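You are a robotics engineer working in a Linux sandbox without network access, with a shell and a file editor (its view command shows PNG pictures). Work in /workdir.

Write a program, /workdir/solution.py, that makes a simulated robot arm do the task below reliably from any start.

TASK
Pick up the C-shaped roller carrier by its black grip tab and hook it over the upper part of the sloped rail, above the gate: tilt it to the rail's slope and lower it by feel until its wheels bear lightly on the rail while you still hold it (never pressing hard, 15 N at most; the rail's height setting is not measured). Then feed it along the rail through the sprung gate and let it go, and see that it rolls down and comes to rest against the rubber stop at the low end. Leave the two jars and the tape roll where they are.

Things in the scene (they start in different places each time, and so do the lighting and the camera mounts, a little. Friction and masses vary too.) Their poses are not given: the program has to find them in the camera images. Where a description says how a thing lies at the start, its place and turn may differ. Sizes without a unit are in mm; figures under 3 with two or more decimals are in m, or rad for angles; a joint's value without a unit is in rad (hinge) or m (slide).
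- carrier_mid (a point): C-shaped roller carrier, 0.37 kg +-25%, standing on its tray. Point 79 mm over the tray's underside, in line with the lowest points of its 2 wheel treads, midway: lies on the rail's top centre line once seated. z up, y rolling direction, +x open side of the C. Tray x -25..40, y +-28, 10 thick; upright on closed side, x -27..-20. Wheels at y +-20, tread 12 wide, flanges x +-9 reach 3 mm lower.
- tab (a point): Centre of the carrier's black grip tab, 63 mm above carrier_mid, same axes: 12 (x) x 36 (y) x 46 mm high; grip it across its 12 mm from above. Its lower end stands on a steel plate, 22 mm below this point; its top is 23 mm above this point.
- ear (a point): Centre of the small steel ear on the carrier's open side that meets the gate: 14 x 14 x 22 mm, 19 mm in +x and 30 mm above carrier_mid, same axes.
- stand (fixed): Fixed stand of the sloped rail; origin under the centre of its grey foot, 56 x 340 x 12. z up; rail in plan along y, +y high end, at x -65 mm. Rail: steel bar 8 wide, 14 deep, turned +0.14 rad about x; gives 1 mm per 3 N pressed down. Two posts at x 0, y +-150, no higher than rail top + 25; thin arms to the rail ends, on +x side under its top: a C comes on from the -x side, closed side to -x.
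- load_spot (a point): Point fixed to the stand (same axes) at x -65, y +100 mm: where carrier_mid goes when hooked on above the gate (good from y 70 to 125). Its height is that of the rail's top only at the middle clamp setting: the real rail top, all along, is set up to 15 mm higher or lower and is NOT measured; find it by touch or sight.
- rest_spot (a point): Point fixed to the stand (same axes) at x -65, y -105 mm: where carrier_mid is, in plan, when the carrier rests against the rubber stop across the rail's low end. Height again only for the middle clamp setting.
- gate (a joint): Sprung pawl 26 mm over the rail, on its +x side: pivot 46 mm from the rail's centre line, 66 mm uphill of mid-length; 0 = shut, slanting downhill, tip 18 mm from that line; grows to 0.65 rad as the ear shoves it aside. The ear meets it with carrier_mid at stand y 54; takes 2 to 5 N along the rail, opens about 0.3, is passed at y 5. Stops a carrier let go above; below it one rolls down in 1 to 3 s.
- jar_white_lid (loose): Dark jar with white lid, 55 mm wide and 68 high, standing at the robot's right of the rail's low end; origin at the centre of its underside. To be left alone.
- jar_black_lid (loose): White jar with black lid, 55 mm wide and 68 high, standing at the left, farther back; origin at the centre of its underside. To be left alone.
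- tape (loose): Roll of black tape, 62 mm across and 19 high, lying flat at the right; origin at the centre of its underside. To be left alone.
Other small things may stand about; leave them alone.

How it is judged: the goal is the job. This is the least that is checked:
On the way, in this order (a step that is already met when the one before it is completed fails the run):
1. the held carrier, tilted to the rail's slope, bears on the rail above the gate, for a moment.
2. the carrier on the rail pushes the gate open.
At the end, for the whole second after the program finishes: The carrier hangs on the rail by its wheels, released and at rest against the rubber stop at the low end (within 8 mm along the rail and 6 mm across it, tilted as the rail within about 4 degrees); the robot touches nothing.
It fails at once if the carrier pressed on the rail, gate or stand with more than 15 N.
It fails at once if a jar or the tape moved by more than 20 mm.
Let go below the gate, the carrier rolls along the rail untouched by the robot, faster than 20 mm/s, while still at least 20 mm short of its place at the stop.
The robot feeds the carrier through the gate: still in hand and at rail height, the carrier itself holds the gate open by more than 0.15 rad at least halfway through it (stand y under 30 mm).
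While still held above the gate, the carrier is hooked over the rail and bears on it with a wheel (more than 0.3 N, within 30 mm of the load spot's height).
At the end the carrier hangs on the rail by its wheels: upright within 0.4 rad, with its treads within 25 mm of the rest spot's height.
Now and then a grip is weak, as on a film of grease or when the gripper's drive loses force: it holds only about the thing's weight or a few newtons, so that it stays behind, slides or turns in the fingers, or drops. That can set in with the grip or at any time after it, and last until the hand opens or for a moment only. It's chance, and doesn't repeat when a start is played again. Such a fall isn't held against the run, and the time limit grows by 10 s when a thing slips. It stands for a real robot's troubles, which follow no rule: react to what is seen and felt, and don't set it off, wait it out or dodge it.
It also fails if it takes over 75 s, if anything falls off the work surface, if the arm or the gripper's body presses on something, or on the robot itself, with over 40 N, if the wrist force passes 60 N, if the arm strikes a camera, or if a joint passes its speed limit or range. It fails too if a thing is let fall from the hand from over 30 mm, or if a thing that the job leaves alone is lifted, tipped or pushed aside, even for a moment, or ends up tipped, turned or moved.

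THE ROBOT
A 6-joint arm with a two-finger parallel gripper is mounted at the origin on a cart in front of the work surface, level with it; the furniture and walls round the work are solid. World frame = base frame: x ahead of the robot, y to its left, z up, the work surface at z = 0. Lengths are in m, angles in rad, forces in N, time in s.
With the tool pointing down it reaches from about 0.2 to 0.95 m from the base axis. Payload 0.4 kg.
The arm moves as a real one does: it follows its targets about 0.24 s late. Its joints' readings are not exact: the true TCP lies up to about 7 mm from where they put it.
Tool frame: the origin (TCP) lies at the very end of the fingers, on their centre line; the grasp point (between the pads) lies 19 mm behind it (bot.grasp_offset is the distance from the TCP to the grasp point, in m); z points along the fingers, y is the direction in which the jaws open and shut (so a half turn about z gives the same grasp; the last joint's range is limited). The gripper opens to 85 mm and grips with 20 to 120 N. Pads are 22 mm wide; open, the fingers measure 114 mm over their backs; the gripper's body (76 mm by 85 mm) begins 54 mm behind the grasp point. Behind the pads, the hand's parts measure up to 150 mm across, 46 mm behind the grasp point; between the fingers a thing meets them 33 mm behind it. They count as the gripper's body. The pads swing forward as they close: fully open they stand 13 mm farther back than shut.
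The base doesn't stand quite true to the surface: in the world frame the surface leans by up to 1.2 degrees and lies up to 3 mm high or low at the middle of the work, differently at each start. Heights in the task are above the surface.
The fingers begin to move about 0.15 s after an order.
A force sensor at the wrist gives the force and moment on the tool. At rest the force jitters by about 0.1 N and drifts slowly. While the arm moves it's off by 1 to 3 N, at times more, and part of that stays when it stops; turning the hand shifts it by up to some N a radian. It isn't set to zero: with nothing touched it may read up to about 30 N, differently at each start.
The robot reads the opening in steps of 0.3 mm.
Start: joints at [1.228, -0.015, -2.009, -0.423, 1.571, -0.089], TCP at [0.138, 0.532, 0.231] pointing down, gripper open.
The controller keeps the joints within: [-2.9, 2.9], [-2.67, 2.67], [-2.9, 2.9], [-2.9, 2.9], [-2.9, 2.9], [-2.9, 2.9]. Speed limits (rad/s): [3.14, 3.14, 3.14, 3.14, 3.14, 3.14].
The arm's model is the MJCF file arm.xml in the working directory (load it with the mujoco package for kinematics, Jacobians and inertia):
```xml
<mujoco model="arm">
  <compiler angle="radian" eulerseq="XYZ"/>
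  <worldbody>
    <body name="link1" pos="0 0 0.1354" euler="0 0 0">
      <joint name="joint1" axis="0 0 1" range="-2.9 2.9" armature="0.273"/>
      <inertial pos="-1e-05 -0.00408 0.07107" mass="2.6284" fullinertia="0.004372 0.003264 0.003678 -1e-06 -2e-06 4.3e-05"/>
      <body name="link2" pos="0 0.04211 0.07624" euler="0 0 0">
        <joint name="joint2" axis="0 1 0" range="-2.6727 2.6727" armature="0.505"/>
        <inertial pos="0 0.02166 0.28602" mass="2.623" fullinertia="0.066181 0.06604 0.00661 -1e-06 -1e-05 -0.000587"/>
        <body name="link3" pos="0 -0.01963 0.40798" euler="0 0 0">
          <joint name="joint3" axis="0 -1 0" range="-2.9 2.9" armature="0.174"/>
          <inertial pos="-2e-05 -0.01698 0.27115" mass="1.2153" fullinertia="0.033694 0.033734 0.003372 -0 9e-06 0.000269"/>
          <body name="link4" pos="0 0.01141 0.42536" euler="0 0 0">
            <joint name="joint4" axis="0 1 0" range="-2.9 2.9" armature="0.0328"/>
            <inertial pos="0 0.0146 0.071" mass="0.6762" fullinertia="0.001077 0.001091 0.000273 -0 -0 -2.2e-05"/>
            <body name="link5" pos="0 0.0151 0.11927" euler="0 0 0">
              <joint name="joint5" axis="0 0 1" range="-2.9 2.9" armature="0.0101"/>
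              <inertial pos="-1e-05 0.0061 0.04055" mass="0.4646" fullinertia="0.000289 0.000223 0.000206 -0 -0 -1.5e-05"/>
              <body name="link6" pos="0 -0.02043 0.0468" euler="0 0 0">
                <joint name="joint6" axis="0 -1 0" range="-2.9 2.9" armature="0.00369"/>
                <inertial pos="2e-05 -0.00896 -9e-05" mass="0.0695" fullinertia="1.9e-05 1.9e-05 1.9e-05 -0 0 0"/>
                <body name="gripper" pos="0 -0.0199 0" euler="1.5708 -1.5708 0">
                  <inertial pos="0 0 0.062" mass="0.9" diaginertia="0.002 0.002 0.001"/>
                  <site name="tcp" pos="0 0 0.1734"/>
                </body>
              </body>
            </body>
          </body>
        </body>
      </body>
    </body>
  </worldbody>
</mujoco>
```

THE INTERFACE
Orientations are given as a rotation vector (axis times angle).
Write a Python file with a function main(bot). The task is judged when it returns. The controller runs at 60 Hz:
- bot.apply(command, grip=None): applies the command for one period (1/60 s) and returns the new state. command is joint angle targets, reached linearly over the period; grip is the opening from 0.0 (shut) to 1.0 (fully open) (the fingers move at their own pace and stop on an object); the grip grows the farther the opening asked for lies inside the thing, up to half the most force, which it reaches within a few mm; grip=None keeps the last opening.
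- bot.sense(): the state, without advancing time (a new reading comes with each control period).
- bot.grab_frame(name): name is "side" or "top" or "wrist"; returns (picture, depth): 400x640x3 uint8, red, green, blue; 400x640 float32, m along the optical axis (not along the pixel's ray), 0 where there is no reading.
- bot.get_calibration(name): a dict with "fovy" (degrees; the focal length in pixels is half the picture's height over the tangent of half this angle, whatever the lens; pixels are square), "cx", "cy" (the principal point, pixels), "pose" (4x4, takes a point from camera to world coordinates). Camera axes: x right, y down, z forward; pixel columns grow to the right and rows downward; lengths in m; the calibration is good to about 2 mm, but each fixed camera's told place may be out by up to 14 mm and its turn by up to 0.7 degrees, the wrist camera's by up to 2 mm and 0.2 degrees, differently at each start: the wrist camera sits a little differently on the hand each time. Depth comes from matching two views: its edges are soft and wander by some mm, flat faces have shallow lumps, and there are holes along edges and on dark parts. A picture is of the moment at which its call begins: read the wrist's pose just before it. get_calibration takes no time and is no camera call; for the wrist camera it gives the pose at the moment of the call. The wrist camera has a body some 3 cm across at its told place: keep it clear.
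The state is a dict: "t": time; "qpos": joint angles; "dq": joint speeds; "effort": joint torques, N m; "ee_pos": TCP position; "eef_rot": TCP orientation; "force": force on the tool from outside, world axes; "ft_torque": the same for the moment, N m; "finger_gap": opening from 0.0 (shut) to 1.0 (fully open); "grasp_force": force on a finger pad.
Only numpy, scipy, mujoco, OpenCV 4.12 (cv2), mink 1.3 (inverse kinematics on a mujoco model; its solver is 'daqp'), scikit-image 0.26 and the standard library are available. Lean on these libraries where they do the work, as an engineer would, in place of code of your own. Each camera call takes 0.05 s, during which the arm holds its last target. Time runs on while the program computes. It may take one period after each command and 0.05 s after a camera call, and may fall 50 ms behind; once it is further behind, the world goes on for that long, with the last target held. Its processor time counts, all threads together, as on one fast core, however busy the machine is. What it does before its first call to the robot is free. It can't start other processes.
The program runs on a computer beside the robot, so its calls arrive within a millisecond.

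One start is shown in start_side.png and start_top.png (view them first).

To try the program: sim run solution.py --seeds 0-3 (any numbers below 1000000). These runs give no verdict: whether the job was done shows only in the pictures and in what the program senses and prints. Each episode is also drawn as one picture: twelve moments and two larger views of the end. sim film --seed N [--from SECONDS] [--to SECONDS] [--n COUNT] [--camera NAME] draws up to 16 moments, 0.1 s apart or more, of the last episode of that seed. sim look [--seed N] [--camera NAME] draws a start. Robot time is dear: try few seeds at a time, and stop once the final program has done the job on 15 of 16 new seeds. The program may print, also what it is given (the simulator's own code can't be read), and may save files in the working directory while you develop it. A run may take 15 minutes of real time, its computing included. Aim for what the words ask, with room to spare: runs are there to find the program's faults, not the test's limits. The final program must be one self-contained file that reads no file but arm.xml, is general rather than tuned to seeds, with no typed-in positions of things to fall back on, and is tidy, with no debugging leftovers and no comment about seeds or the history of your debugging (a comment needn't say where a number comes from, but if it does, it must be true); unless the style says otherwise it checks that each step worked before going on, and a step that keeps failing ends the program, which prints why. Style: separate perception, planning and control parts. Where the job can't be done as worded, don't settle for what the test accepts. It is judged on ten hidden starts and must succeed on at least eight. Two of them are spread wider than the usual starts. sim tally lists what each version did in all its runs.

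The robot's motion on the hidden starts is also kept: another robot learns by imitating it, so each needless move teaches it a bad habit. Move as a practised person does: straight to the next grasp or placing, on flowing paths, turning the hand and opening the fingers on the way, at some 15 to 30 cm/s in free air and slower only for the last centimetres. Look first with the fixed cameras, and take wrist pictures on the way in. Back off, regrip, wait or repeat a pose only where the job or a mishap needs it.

View /workdir/start_side.png

View /workdir/start_top.png

```bash
cd /workdir; ls -la; sim --help; nproc; python -V
```

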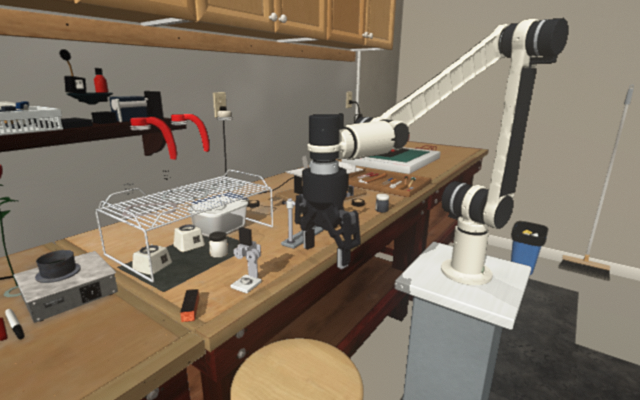

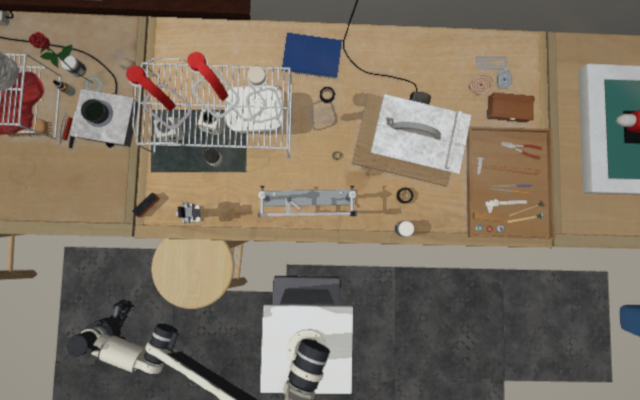

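```text
total 664
drwxr-xr-x  3 agent agent   4096 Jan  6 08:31 .
drwxr-xr-x 23 root  root    4096 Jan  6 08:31 ..
-rw-r--r--  1 agent agent   2070 Jan  1  1970 arm.xml
drwxr-xr-x  2 agent agent   4096 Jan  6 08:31 pics
-rw-r--r--  1 agent agent 359708 Jan  1  1970 start_side.png
-rw-r--r--  1 agent agent 302762 Jan  1  1970 start_top.png
usage: sim [-h] {run,look,film,tally} ...

positional arguments:
  {run,look,film,tally}

options:
  -h, --help            show this help message and exit
4
Python 3.13.15
```

```bash
cd /workdir; sim run --help; sim look --help; sim film --help; mkdir -p dev; cat > dev/grab.py <<'E'
import numpy as np, pickle, time
def main(bot):
    d={}
    s=bot.sense(); print(s, bot.grasp_offset, [a for a in dir(bot) if a[0]!='_'])
    for n in ['top','side','wrist']:
        c=bot.get_calibration(n); d[n]=(bot.grab_frame(n),c); print(n,c)
    d['s']=s
    pickle.dump(d,open('/workdir/dev/g_%d.pkl'%(time.time()*1000),'wb'))
E
sim run dev/grab.py --seeds 0-3; ls dev pics
```

```text
usage: sim run [-h] [--seeds SEEDS] [--film] program

positional arguments:
  program

options:
  -h, --help     show this help message and exit
  --seeds SEEDS
  --film
usage: sim look [-h] [--seed SEED] [--camera CAMERA]

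options:
  -h, --help       show this help message and exit
  --seed SEED
  --camera CAMERA
usage: sim film [-h] [--seed SEED] [--from START] [--to STOP] [--n N]
                [--camera CAMERA]

options:
  -h, --help       show this help message and exit
  --seed SEED
  --from START
  --to STOP
  --n N
  --camera CAMERA
seed 0: ran (1.45 s)
  peaks (forces smoothed over 0.04 s; joint_speed as a share of its limit): {'wrist_N': 0.02, 'joint_speed': 0.0}
  printed:
    {'t': 0.0, 'qpos': array([ 1.2286675 , -0.01507353, -2.00877883, -0.41887614,  1.57322572,
           -0.08921864]), 'dq': array([ 0.00058575, -0.00065533, -0.00027381, -0.00016568, -0.00107321,
            0.00027711]), 'effort': array([-1.25326968e-02, -1.70280198e+01,  1.61448435e+01, -2.85582804e+00,
           -7.87970205e-03,  9.52870585e-03]), 'ee_pos': array([0.13685576, 0.53185321, 0.23060222]), 'eef_rot': array([ 2.48376355,  1.92344841, -0.00739226]), 'force': array([  3.8993933 ,   7.26466993, -12.15365215]), 'ft_torque': array([ 0.1928589 , -0.23637596, -0.0787858 ]), 'grasp_force': 0.0, 'finger_gap': 1.0000936768149882} 0.0187 ['PlanningError', 'apply', 'get_calibration', 'grab_frame', 'grasp_offset', 'sense']
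    top {'fovy': 53.086696548284436, 'cx': 316.2071955090383, 'cy': 195.01181599878177, 'pose': array([[-0.00301458, -0.99677746,  0.08015991,  0.4479278 ],
           [-0.99994485,  0.00381117,  0.00978632,  0.00630993],
           [-0.01006029, -0.08012598, -0.99673398,  1.44727171],
           [ 0.        ,  0.        ,  0.        ,  1.        ]])}
    side {'fovy': 57.87269811721198, 'cx': 312.2798737727909, 'cy': 196.6386448137733, 'pose': array([[-0.82087819, -0.15937583,  0.54841438, -0.20109897],
           [-0.57081027,  0.25972024, -0.778923  ,  1.03185662],
           [-0.01829282, -0.95244147, -0.30417204,  0.52548802],
           [ 0.        ,  0.        ,  0.        ,  1.        ]])}
    wrist {'fovy': 65.88220560371657, 'cx': 321.7712865643543, 'cy': 202.18773390719247, 'pose': array([[ 9.68478817e-01, -2.39015942e-01, -7.01438611e-02,
             1.78389246e-01],
           [-2.49095350e-01, -9.29893072e-01, -2.70648075e-01,
             5.94609396e-01],
           [-5.37085737e-04,  2.79589437e-01, -9.60119502e-01,
             3.73779970e-01],
           [ 0.00000000e+00,  0.00000000e+00,  0.00000000e+00,
             1.00000000e+00]])}
seed 1: ran (1.45 s)
  peaks (forces smoothed over 0.04 s; joint_speed as a share of its limit): {'wrist_N': 0.01, 'joint_speed': 0.0}
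  printed:
    {'t': 0.0, 'qpos': array([ 1.22954183, -0.01506588, -2.00879206, -0.41885793,  1.57377824,
           -0.08919566]), 'dq': array([-0.00039746, -0.00025753, -0.00025886, -0.00010068,  0.00045601,
            0.00110836]), 'effort': array([ -0.21275921, -16.78004536,  16.26460362,  -2.86452116,
            -0.06475317,   0.02213281]), 'ee_pos': array([0.13627643, 0.5320038 , 0.23058803]), 'eef_rot': array([-2.48280036, -1.92439142,  0.00791184]), 'force': array([ 1.01829635, -7.08958301, -3.1384074 ]), 'ft_torque': array([-0.07632921,  0.02537988, -0.07285147]), 'grasp_force': 0.0, 'finger_gap': 1.0000936768149882} 0.0187 ['PlanningError', 'apply', 'get_calibration', 'grab_frame', 'grasp_offset', 'sense']
    top {'fovy': 53.086696548284436, 'cx': 316.2071955090383, 'cy': 195.01181599878177, 'pose': array([[-0.01898465, -0.99901437,  0.04012325,  0.46105873],
           [-0.99981839,  0.01890248, -0.00242639,  0.01632009],
           [ 0.00166557, -0.04016202, -0.99919179,  1.43497429],
           [ 0.        ,  0.        ,  0.        ,  1.        ]])}
    side {'fovy': 57.87269811721198, 'cx': 312.2798737727909, 'cy': 196.6386448137733, 'pose': array([[-0.83230324, -0.18557854,  0.52233315, -0.17451434],
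           [-0.55422447,  0.26104768, -0.79037292,  1.04239313],
           [ 0.0103224 , -0.94731975, -0.320123  ,  0.54587408],
           [ 0.        ,  0.        ,  0.        ,  1.        ]])}
    wrist {'fovy': 65.88220560371657, 'cx': 321.7712865643543, 'cy': 202.18773390719247, 'pose': array([[ 0.96869289, -0.23806703, -0.07041435,  0.17783997],
           [-0.24825977, -0.93014304, -0.27055686,  0.59477375],
           [-0.00108475,  0.27956756, -0.96012541,  0.37376355],
           [ 0.        ,  0.        ,  0.        ,  1.        ]])}
seed 2: ran (1.45 s)
  peaks (forces smoothed over 0.04 s; joint_speed as a share of its limit): {'wrist_N': 0.01, 'joint_speed': 0.0}
  printed:
    {'t': 0.0, 'qpos': array([ 1.22766194, -0.01504171, -2.01219192, -0.41892401,  1.57236854,
           -0.08918907]), 'dq': array([-0.000261  , -0.00086397,  0.00071659,  0.00043007,  0.00023856,
           -0.00040287]), 'effort': array([ 3.45484725e-02, -1.71202810e+01,  1.34772955e+01, -2.82115035e+00,
           -4.34165940e-03, -1.70359288e-02]), 'ee_pos': array([0.13711893, 0.53041066, 0.22870688]), 'eef_rot': array([ 2.48273336,  1.92059399, -0.01115203]), 'force': array([ -0.29360352,  -2.56676715, -10.47357025]), 'ft_torque': array([ 0.07463662,  0.14950937, -0.03787382]), 'grasp_force': 0.0, 'finger_gap': 1.0000936768149882} 0.0187 ['PlanningError', 'apply', 'get_calibration', 'grab_frame', 'grasp_offset', 'sense']
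    top {'fovy': 53.086696548284436, 'cx': 316.2071955090383, 'cy': 195.01181599878177, 'pose': array([[-0.03058507, -0.99589474,  0.08519524,  0.42541825],
           [-0.99930547,  0.0322821 ,  0.01861307, -0.01701153],
           [-0.02128694, -0.08456679, -0.99619041,  1.47028676],
           [ 0.        ,  0.        ,  0.        ,  1.        ]])}
    side {'fovy': 57.87269811721198, 'cx': 312.2798737727909, 'cy': 196.6386448137733, 'pose': array([[-0.81533055, -0.1459926 ,  0.56028766, -0.17806712],
           [-0.57753794,  0.27369286, -0.76911777,  1.03422359],
           [-0.04106123, -0.95067259, -0.30746641,  0.54296348],
           [ 0.        ,  0.        ,  0.        ,  1.        ]])}
    wrist {'fovy': 65.88220560371657, 'cx': 321.7712865643543, 'cy': 202.18773390719247, 'pose': array([[ 9.68223764e-01, -2.39868707e-01, -7.07513001e-02,
             1.78773945e-01],
           [-2.50085471e-01, -9.28665083e-01, -2.73931417e-01,
             5.93609648e-01],
           [ 3.31261363e-06,  2.82920780e-01, -9.59143280e-01,
             3.71642910e-01],
           [ 0.00000000e+00,  0.00000000e+00,  0.00000000e+00,
             1.00000000e+00]])}
seed 3: ran (1.45 s)
  peaks (forces smoothed over 0.04 s; joint_speed as a share of its limit): {'wrist_N': 0.02, 'joint_speed': 0.0}
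  printed:
    {'t': 0.0, 'qpos': array([ 1.22605488, -0.01506377, -2.00879204, -0.41884957,  1.56790115,
           -0.08920054]), 'dq': array([-3.75529254e-04,  6.72944396e-05,  1.32527995e-04,  6.69708768e-04,
           -1.22577576e-04, -5.10673486e-04]), 'effort': array([ 2.67543888e-01, -1.71403767e+01,  1.61254528e+01, -2.82882713e+00,
            7.60573269e-02, -3.35417684e-03]), 'ee_pos': array([0.13931228, 0.53109923, 0.23058545]), 'eef_rot': array([ 2.48271914,  1.91744223, -0.00295176]), 'force': array([3.47881354, 0.10128451, 0.55002991]), 'ft_torque': array([ 0.00061404, -0.04604541, -0.02125613]), 'grasp_force': 0.0, 'finger_gap': 1.0000936768149882} 0.0187 ['PlanningError', 'apply', 'get_calibration', 'grab_frame', 'grasp_offset', 'sense']
    top {'fovy': 53.086696548284436, 'cx': 316.2071955090383, 'cy': 195.01181599878177, 'pose': array([[-0.01215191, -0.99639255,  0.08398941,  0.41587707],
           [-0.99991452,  0.01251423,  0.00378875, -0.00494997],
           [-0.00482615, -0.08393619, -0.99645944,  1.46009018],
           [ 0.        ,  0.        ,  0.        ,  1.        ]])}
    side {'fovy': 57.87269811721198, 'cx': 312.2798737727909, 'cy': 196.6386448137733, 'pose': array([[-0.80375469, -0.18253595,  0.56626763, -0.21223566],
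           [-0.59484892,  0.22808807, -0.77079868,  1.03977714],
           [ 0.01153958, -0.95637674, -0.29190817,  0.51861595],
           [ 0.        ,  0.        ,  0.        ,  1.        ]])}
    wrist {'fovy': 65.88220560371657, 'cx': 321.7712865643543, 'cy': 202.18773390719247, 'pose': array([[ 0.96781642, -0.24283923, -0.06603402,  0.18030227],
           [-0.25161193, -0.92875519, -0.27222277,  0.59401084],
           [ 0.00477693,  0.28007661, -0.95996577,  0.37386752],
           [ 0.        ,  0.        ,  0.        ,  1.        ]])}
4 run
dev:
g_1799224360306.pkl
g_1799224360320.pkl
g_1799224360323.pkl
g_1799224360422.pkl
grab.py

pics:
```

```bash
cd /workdir; cat > dev/v.py <<'E'
import pickle,glob,cv2,numpy as np
def cloud(fr,c):
    im,d=fr; f=200/np.tan(np.radians(c['fovy'])/2)
    v,u=np.mgrid[:400,:640]
    P=np.stack([(u-c['cx'])/f*d,(v-c['cy'])/f*d,d],-1)
    return P@c['pose'][:3,:3].T+c['pose'][:3,3]
if __name__=='__main__':
  rows=[];rs=[]
  for g in sorted(glob.glob('dev/g_*.pkl')):
    D=pickle.load(open(g,'rb'))
    fr,c=D['top'];P=cloud(fr,c)
    h=cv2.applyColorMap(np.clip((P[...,2]+.02)/.25*255,0,255).astype('u1'),cv2.COLORMAP_TURBO);h[fr[1]==0]=0
    rows.append(cv2.resize(np.hstack([fr[0][140:260,140:440,::-1],h[140:260,140:440]]),None,fx=3,fy=3,interpolation=cv2.INTER_CUBIC))
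    fr,c=D['side'];P=cloud(fr,c)
    h=cv2.applyColorMap(np.clip((P[...,2]+.02)/.25*255,0,255).astype('u1'),cv2.COLORMAP_TURBO);h[fr[1]==0]=0
    rs.append(cv2.resize(np.hstack([fr[0][180:310,190:410,::-1],h[180:310,190:410]]),None,fx=3.5,fy=3.5,interpolation=cv2.INTER_CUBIC))
  cv2.imwrite('dev/a.png',np.vstack(rows));cv2.imwrite('dev/b.png',np.vstack(rs))
  cv2.imwrite('dev/c.png',D['wrist'][0][0][...,::-1])
E
python dev/v.py
```

View /workdir/dev/a.png

View /workdir/dev/b.png

View /workdir/dev/c.png

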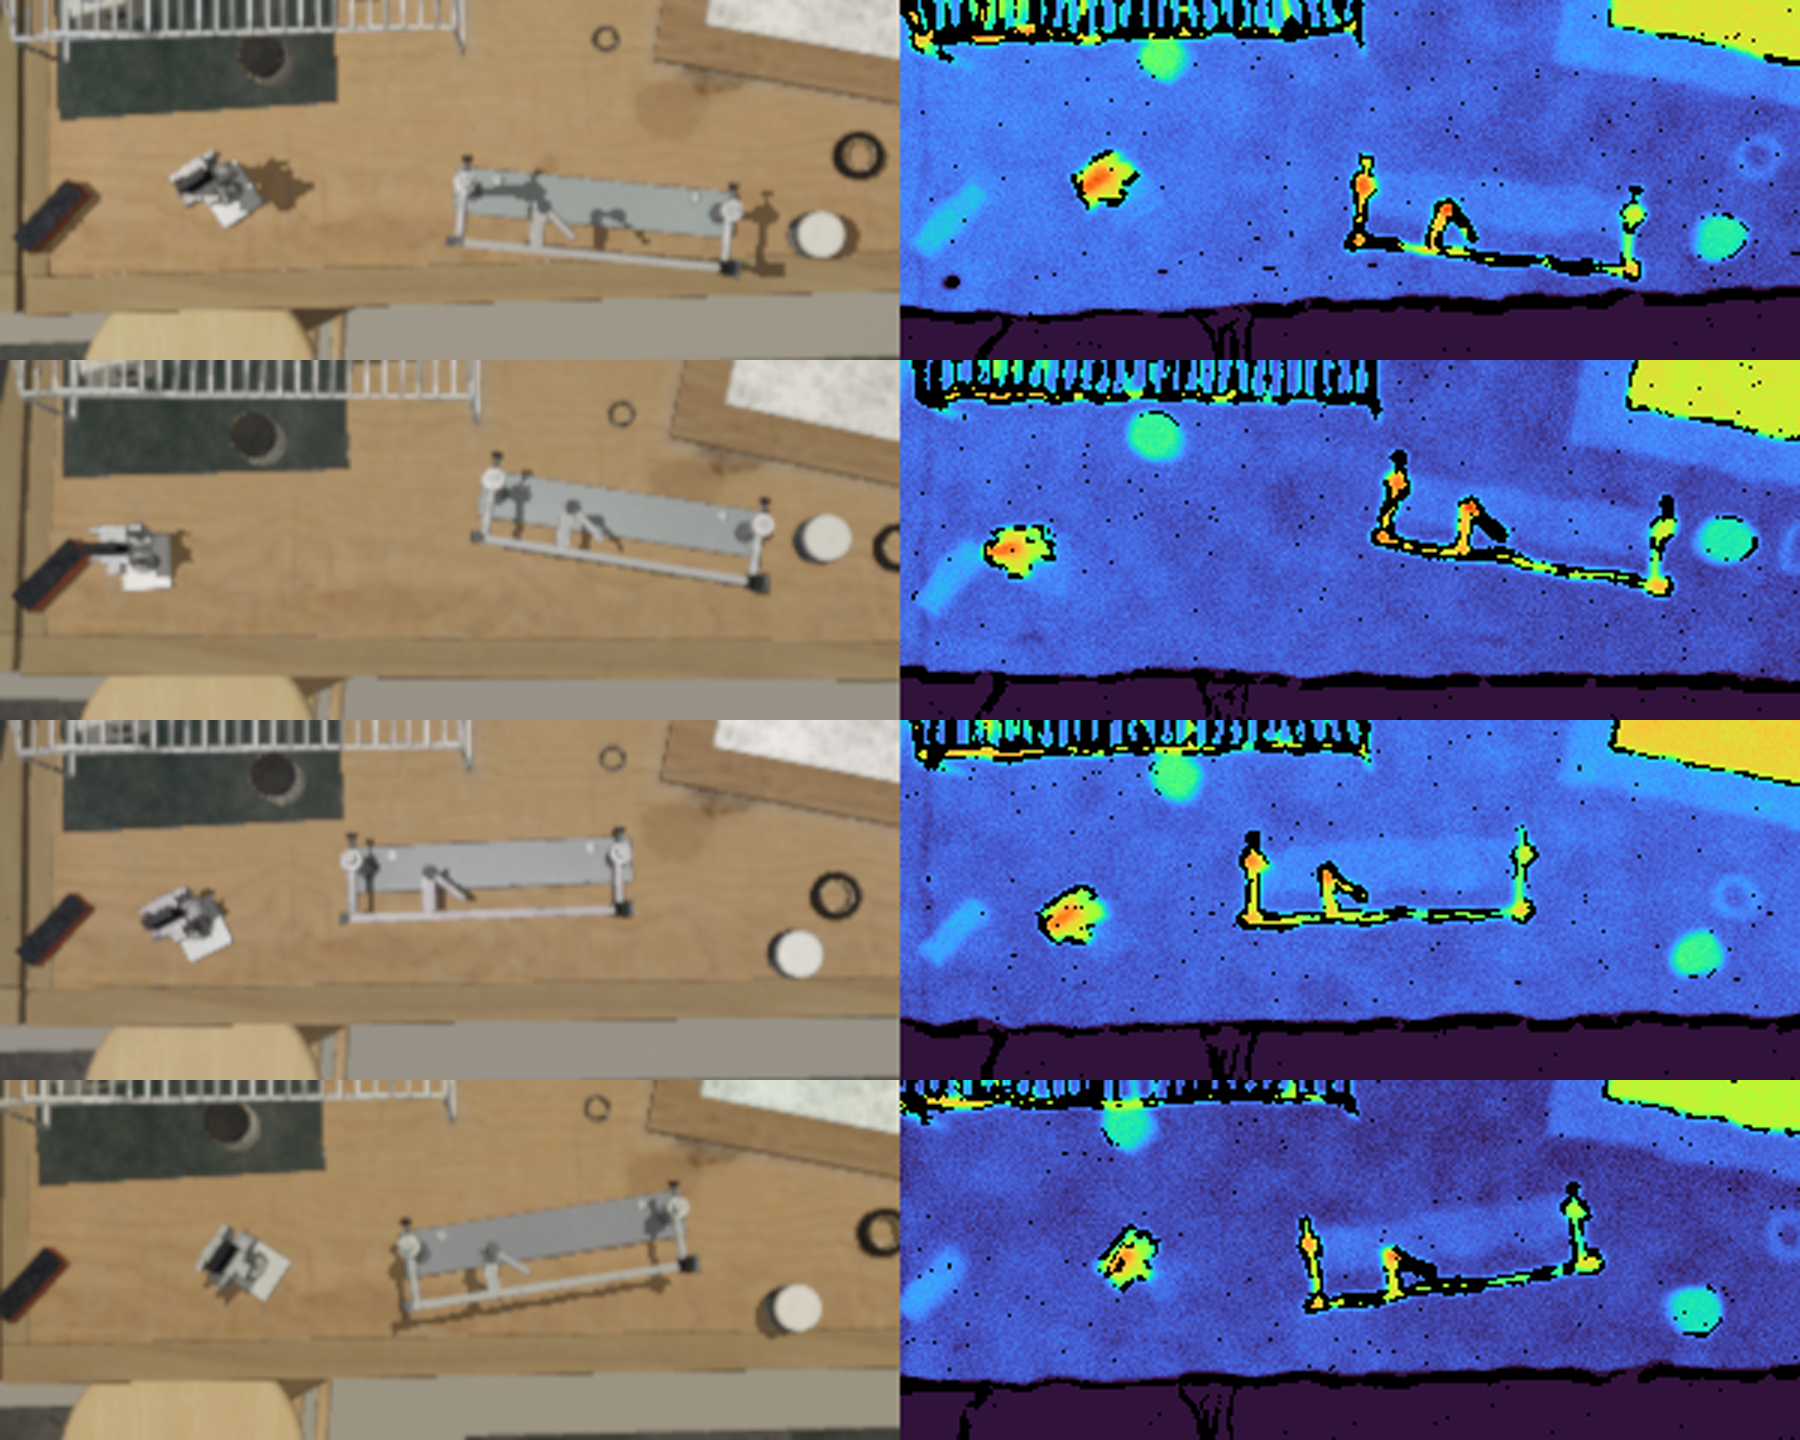

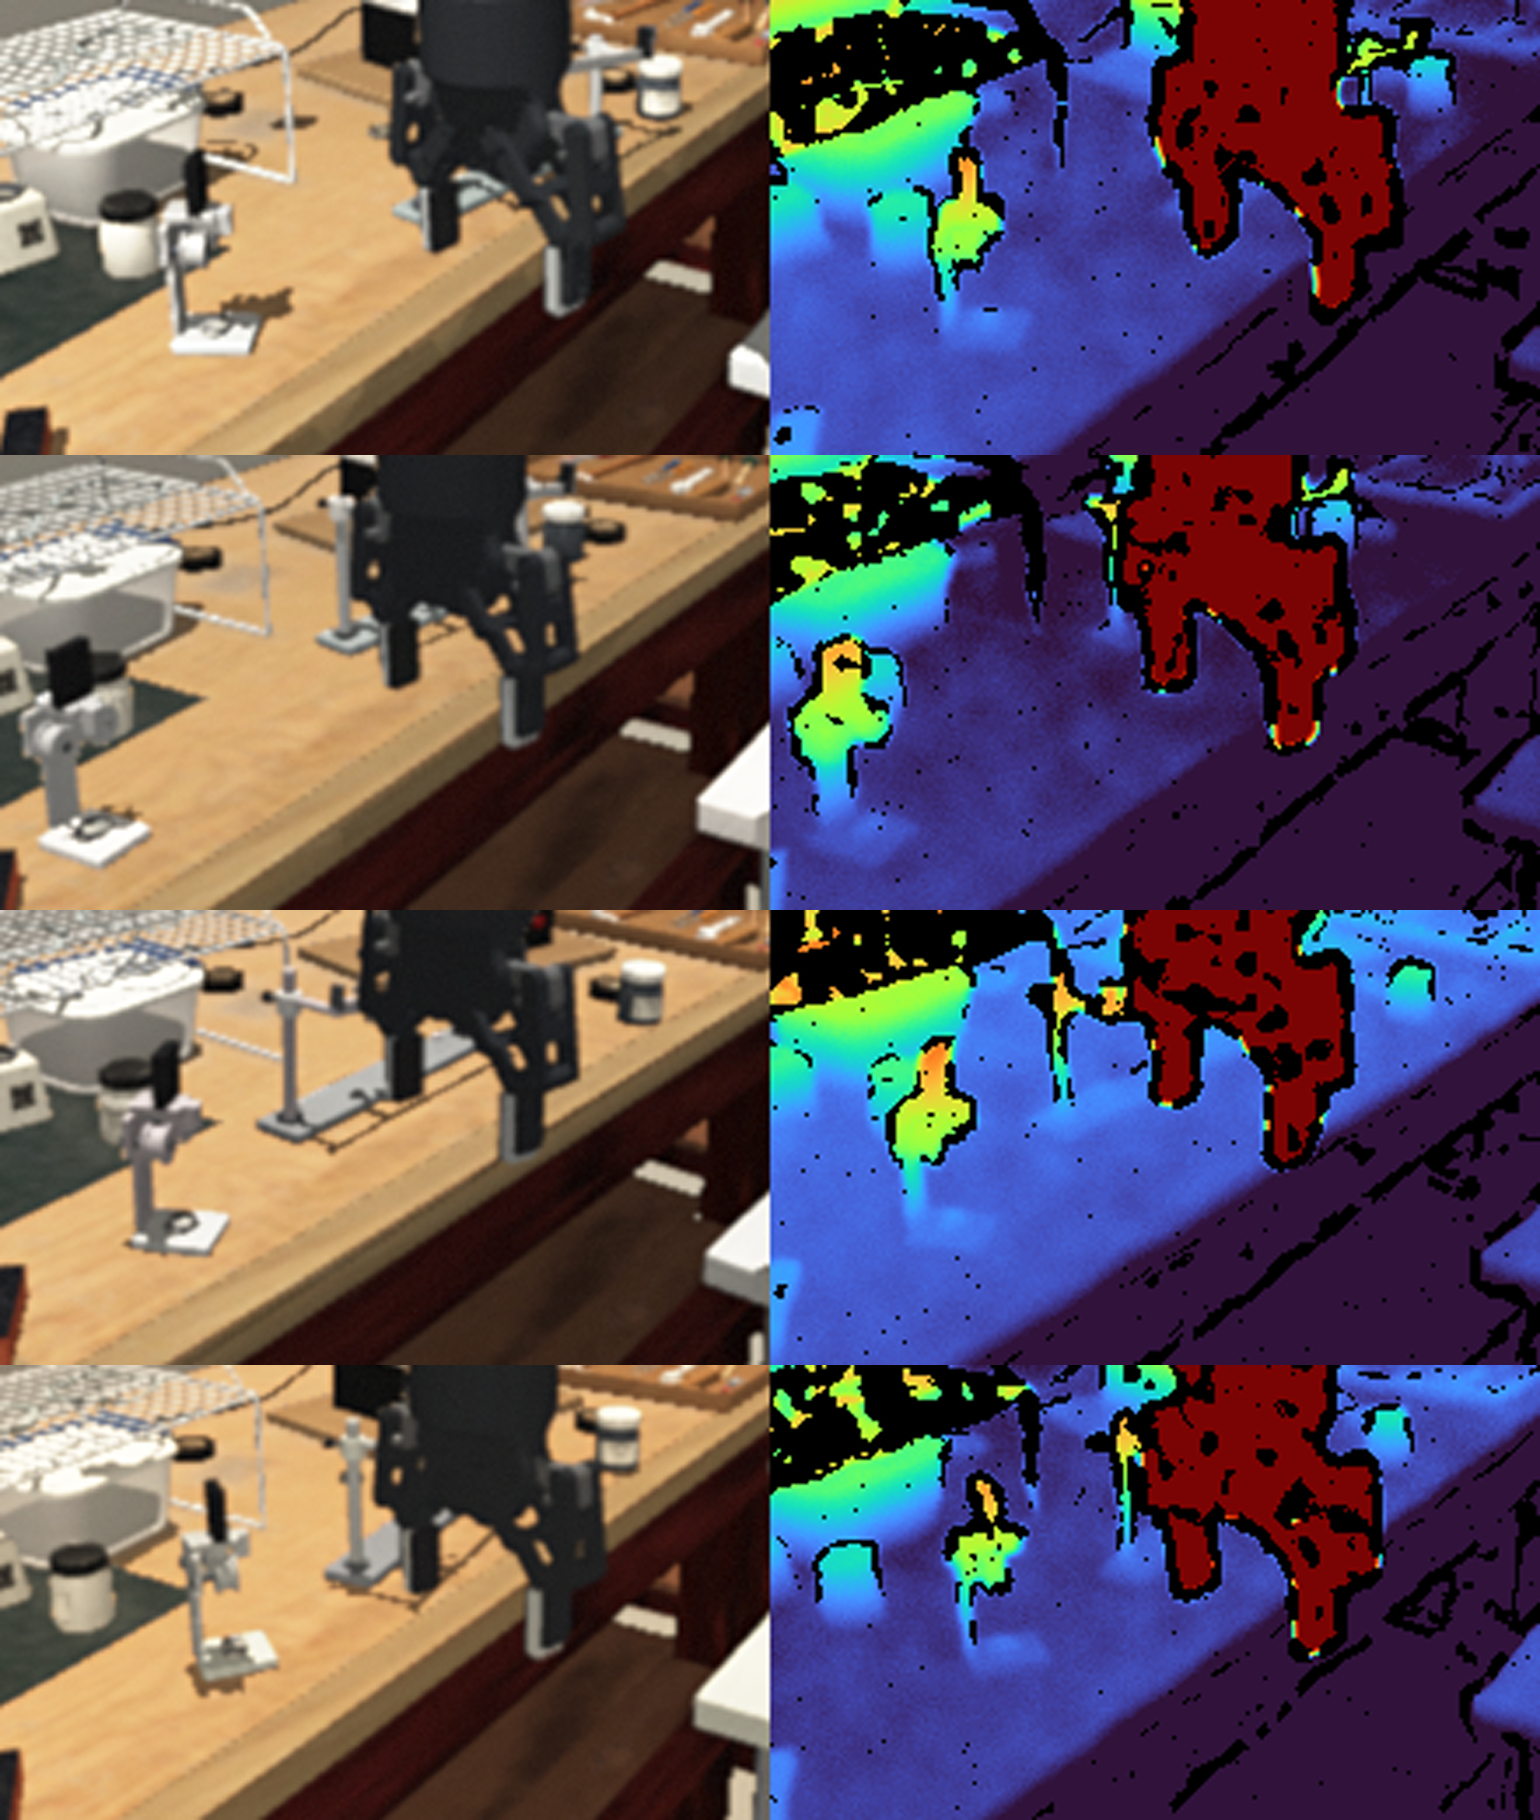

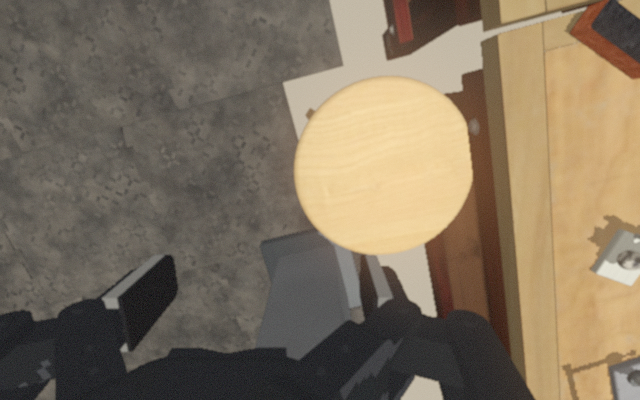

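```bash
cd /workdir; cat > dev/t.py <<'E'
import sys;sys.path.insert(0,'dev')
from v import *
from scipy import ndimage as ni
for g in sorted(glob.glob('dev/g_*.pkl')):
    D=pickle.load(open(g,'rb'));print(g,D['top'][1]['pose'][:3,3])
    fr,c=D['top'];P=cloud(fr,c)
    m=(P[...,2]>.09)&(fr[1]>0)&(P[...,0]>.3)&(P[...,0]<.9)&(abs(P[...,1])<.7)
    L,n=ni.label(ni.binary_dilation(m,iterations=2))
    for i in range(1,n+1):
        p=P[(L==i)&m]
        if len(p)>15: print(len(p),p.min(0).round(3),p.max(0).round(3),p[p[:,2]>p[:,2].max()-.015].mean(0).round(3))
E
python dev/t.py
```

```text
dev/g_1799224360306.pkl [ 0.42541825 -0.01701153  1.47028676]
4150 [0.696 0.084 0.09 ] [0.9   0.7   0.455] [0.827 0.343 0.445]
5354 [ 0.638 -0.55   0.09 ] [ 0.899 -0.207  0.205] [ 0.765 -0.347  0.196]
29 [0.873 0.396 0.114] [0.899 0.416 0.165] [0.889 0.401 0.158]
34 [0.697 0.564 0.09 ] [0.733 0.597 0.152] [0.709 0.579 0.143]
23 [0.673 0.265 0.09 ] [0.707 0.328 0.139] [0.701 0.29  0.131]
17 [0.698 0.382 0.092] [0.71  0.405 0.132] [0.701 0.394 0.125]
189 [0.513 0.351 0.09 ] [0.569 0.416 0.181] [0.532 0.371 0.173]
72 [0.455 0.072 0.091] [0.551 0.092 0.179] [0.513 0.081 0.171]
81 [ 0.442 -0.032  0.091] [0.494 0.045 0.189] [ 0.489 -0.01   0.181]
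65 [ 0.413 -0.232  0.093] [ 0.487 -0.192  0.147] [ 0.419 -0.21   0.141]
dev/g_1799224360320.pkl [0.4479278  0.00630993 1.44727171]
2834 [0.76  0.078 0.09 ] [0.9   0.389 0.442] [0.843 0.239 0.433]
894 [0.732 0.395 0.09 ] [0.9   0.586 0.445] [0.814 0.455 0.438]
40 [0.862 0.39  0.092] [0.899 0.443 0.161] [0.893 0.398 0.154]
5453 [ 0.631 -0.547  0.09 ] [ 0.9   -0.207  0.197] [ 0.763 -0.347  0.189]
24 [0.696 0.437 0.119] [0.708 0.526 0.152] [0.699 0.488 0.146]
16 [0.7   0.237 0.098] [0.708 0.262 0.129] [0.703 0.247 0.12 ]
145 [ 0.523 -0.032  0.101] [0.617 0.074 0.187] [ 0.572 -0.014  0.18 ]
83 [ 0.481 -0.254  0.09 ] [ 0.562 -0.216  0.151] [ 0.487 -0.229  0.145]
199 [0.504 0.452 0.09 ] [0.555 0.508 0.175] [0.527 0.475 0.167]
32 [ 0.505 -0.12   0.09 ] [ 0.521 -0.056  0.132] [ 0.518 -0.071  0.124]
22 [ 0.498 -0.203  0.091] [ 0.505 -0.136  0.117] [ 0.501 -0.153  0.111]
dev/g_1799224360323.pkl [ 0.41587707 -0.00494997  1.46009018]
3232 [0.679 0.077 0.09 ] [0.9   0.543 0.445] [0.821 0.23  0.438]
719 [0.742 0.39  0.091] [0.893 0.58  0.45 ] [0.791 0.45  0.442]
5640 [ 0.627 -0.563  0.091] [ 0.9   -0.212  0.213] [ 0.754 -0.357  0.204]
74 [0.768 0.688 0.091] [0.828 0.7   0.117] [0.791 0.695 0.109]
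19 [0.772 0.581 0.091] [0.797 0.612 0.147] [0.783 0.581 0.145]
46 [0.685 0.244 0.091] [0.725 0.32  0.132] [0.689 0.283 0.123]
60 [ 0.494 -0.116  0.09 ] [ 0.578 -0.091  0.144] [ 0.5   -0.1    0.135]
218 [0.49  0.049 0.091] [0.572 0.208 0.17 ] [0.544 0.158 0.161]
198 [0.477 0.376 0.09 ] [0.529 0.439 0.171] [0.496 0.398 0.164]
dev/g_1799224360422.pkl [0.46105873 0.01632009 1.43497429]
3847 [0.677 0.102 0.09 ] [0.9   0.643 0.43 ] [0.817 0.352 0.422]
5469 [ 0.621 -0.524  0.09 ] [ 0.893 -0.191  0.193] [ 0.749 -0.325  0.184]
20 [0.705 0.599 0.095] [0.726 0.622 0.134] [0.711 0.603 0.127]
20 [0.683 0.135 0.091] [0.7   0.181 0.116] [0.686 0.159 0.107]
37 [0.675 0.319 0.092] [0.686 0.372 0.119] [0.679 0.35  0.11 ]
22 [ 0.542 -0.158  0.091] [ 0.559 -0.141  0.113] [ 0.553 -0.149  0.105]
69 [0.451 0.111 0.09 ] [0.544 0.151 0.16 ] [0.505 0.142 0.153]
135 [0.481 0.326 0.091] [0.535 0.379 0.163] [0.505 0.341 0.155]
62 [0.456 0.044 0.095] [0.512 0.064 0.17 ] [0.502 0.053 0.163]
31 [ 0.488 -0.173  0.094] [ 0.502 -0.15   0.134] [ 0.494 -0.159  0.127]
```

```bash
cd /workdir; cat > dev/ex.py <<'E'
import numpy as np, pickle, mujoco
from scipy.spatial.transform import Rotation as Rot
m=mujoco.MjModel.from_xml_path('arm.xml');d=mujoco.MjData(m)
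def fk(q):
    d.qpos[:]=q;mujoco.mj_kinematics(m,d);mujoco.mj_comPos(m,d);return d.site_xpos[0].copy(),d.site_xmat[0].reshape(3,3).copy()
def ik(p,R,q):
    q=q.copy();J=np.zeros((6,6))
    for i in range(5):
        a,B=fk(q);mujoco.mj_jacSite(m,d,J[:3],J[3:],0)
        q+=np.linalg.solve(J,np.r_[p-a,Rot.from_matrix(R@B.T).as_rotvec()])
    return q
def down(psi): return Rot.from_euler('z',psi).as_matrix()@np.diag([1.,-1,-1])
def main(bot):
    s=bot.sense();q=s['qpos'].copy();p,R=fk(q);psi=np.arctan2(R[1,0],R[0,0]);cur=np.r_[p,psi];log=[];F=[]
    def go(t,T,g=None):
        nonlocal q,cur
        t=np.array(t,float)
        for i in range(1,int(T*60)+1):
            u=i/int(T*60);u=u**3*(10-15*u+6*u*u);x=cur+(t-cur)*u
            q=ik(x[:3],down(x[3]),q);s=bot.apply(q,g);log.append((q,s))
        cur=t
    def shot(wait=.6):
        if wait: go(cur,wait)
        c=bot.get_calibration('wrist');s=bot.sense();F.append((bot.grab_frame('wrist'),c,s))
    go([.42,.47,.30,1.6],1.6);shot(0);shot()
    go([.527,.475,.27,1.8],1);shot()
    go([.527,.475,.20,1.8],1,.5);shot()
    go([.527,.43,.24,3.0],1.3);shot()
    go([.45,.40,.24,0.],2.5);shot()
    go([.42,.2,.25,-1.2],1.6,.15);shot()
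    go([.47,.03,.25,-1.68],1.2);shot()
    go([.51,.03,.23,-1.68],1);shot()
    go([.50,-.1,.23,-1.68],1);shot()
    T=[(bot.grab_frame(n),bot.get_calibration(n)) for n in('top','side')]
    pickle.dump((log,F,T),open('dev/ex.pkl','wb'))
E
sim run dev/ex.py --seeds 0; cat > dev/v2.py <<'E'
import sys;sys.path.insert(0,'dev')
from v import *
log,F,T=pickle.load(open('dev/ex.pkl','rb'))
R=[]
for fr,c,s in F:
    P=cloud(fr,c);h=cv2.applyColorMap(np.clip((P[...,2]+.02)/.25*255,0,255).astype('u1'),cv2.COLORMAP_TURBO);h[fr[1]==0]=0
    R.append(np.hstack([fr[0][...,::-1],h]))
cv2.imwrite('dev/a.png',np.vstack(R[:5]));cv2.imwrite('dev/b.png',np.vstack(R[5:]))
E
python dev/v2.py
```

View /workdir/dev/a.png

View /workdir/dev/b.png

```text
seed 0: ran (19.57 s, 0.07 s of it while the program computed)
  peaks (forces smoothed over 0.04 s; joint_speed as a share of its limit): {'wrist_N': 1.37, 'joint_speed': 0.71}
seed 0 drawn, picture: /workdir/pics/film_5_0.png
1 run
```

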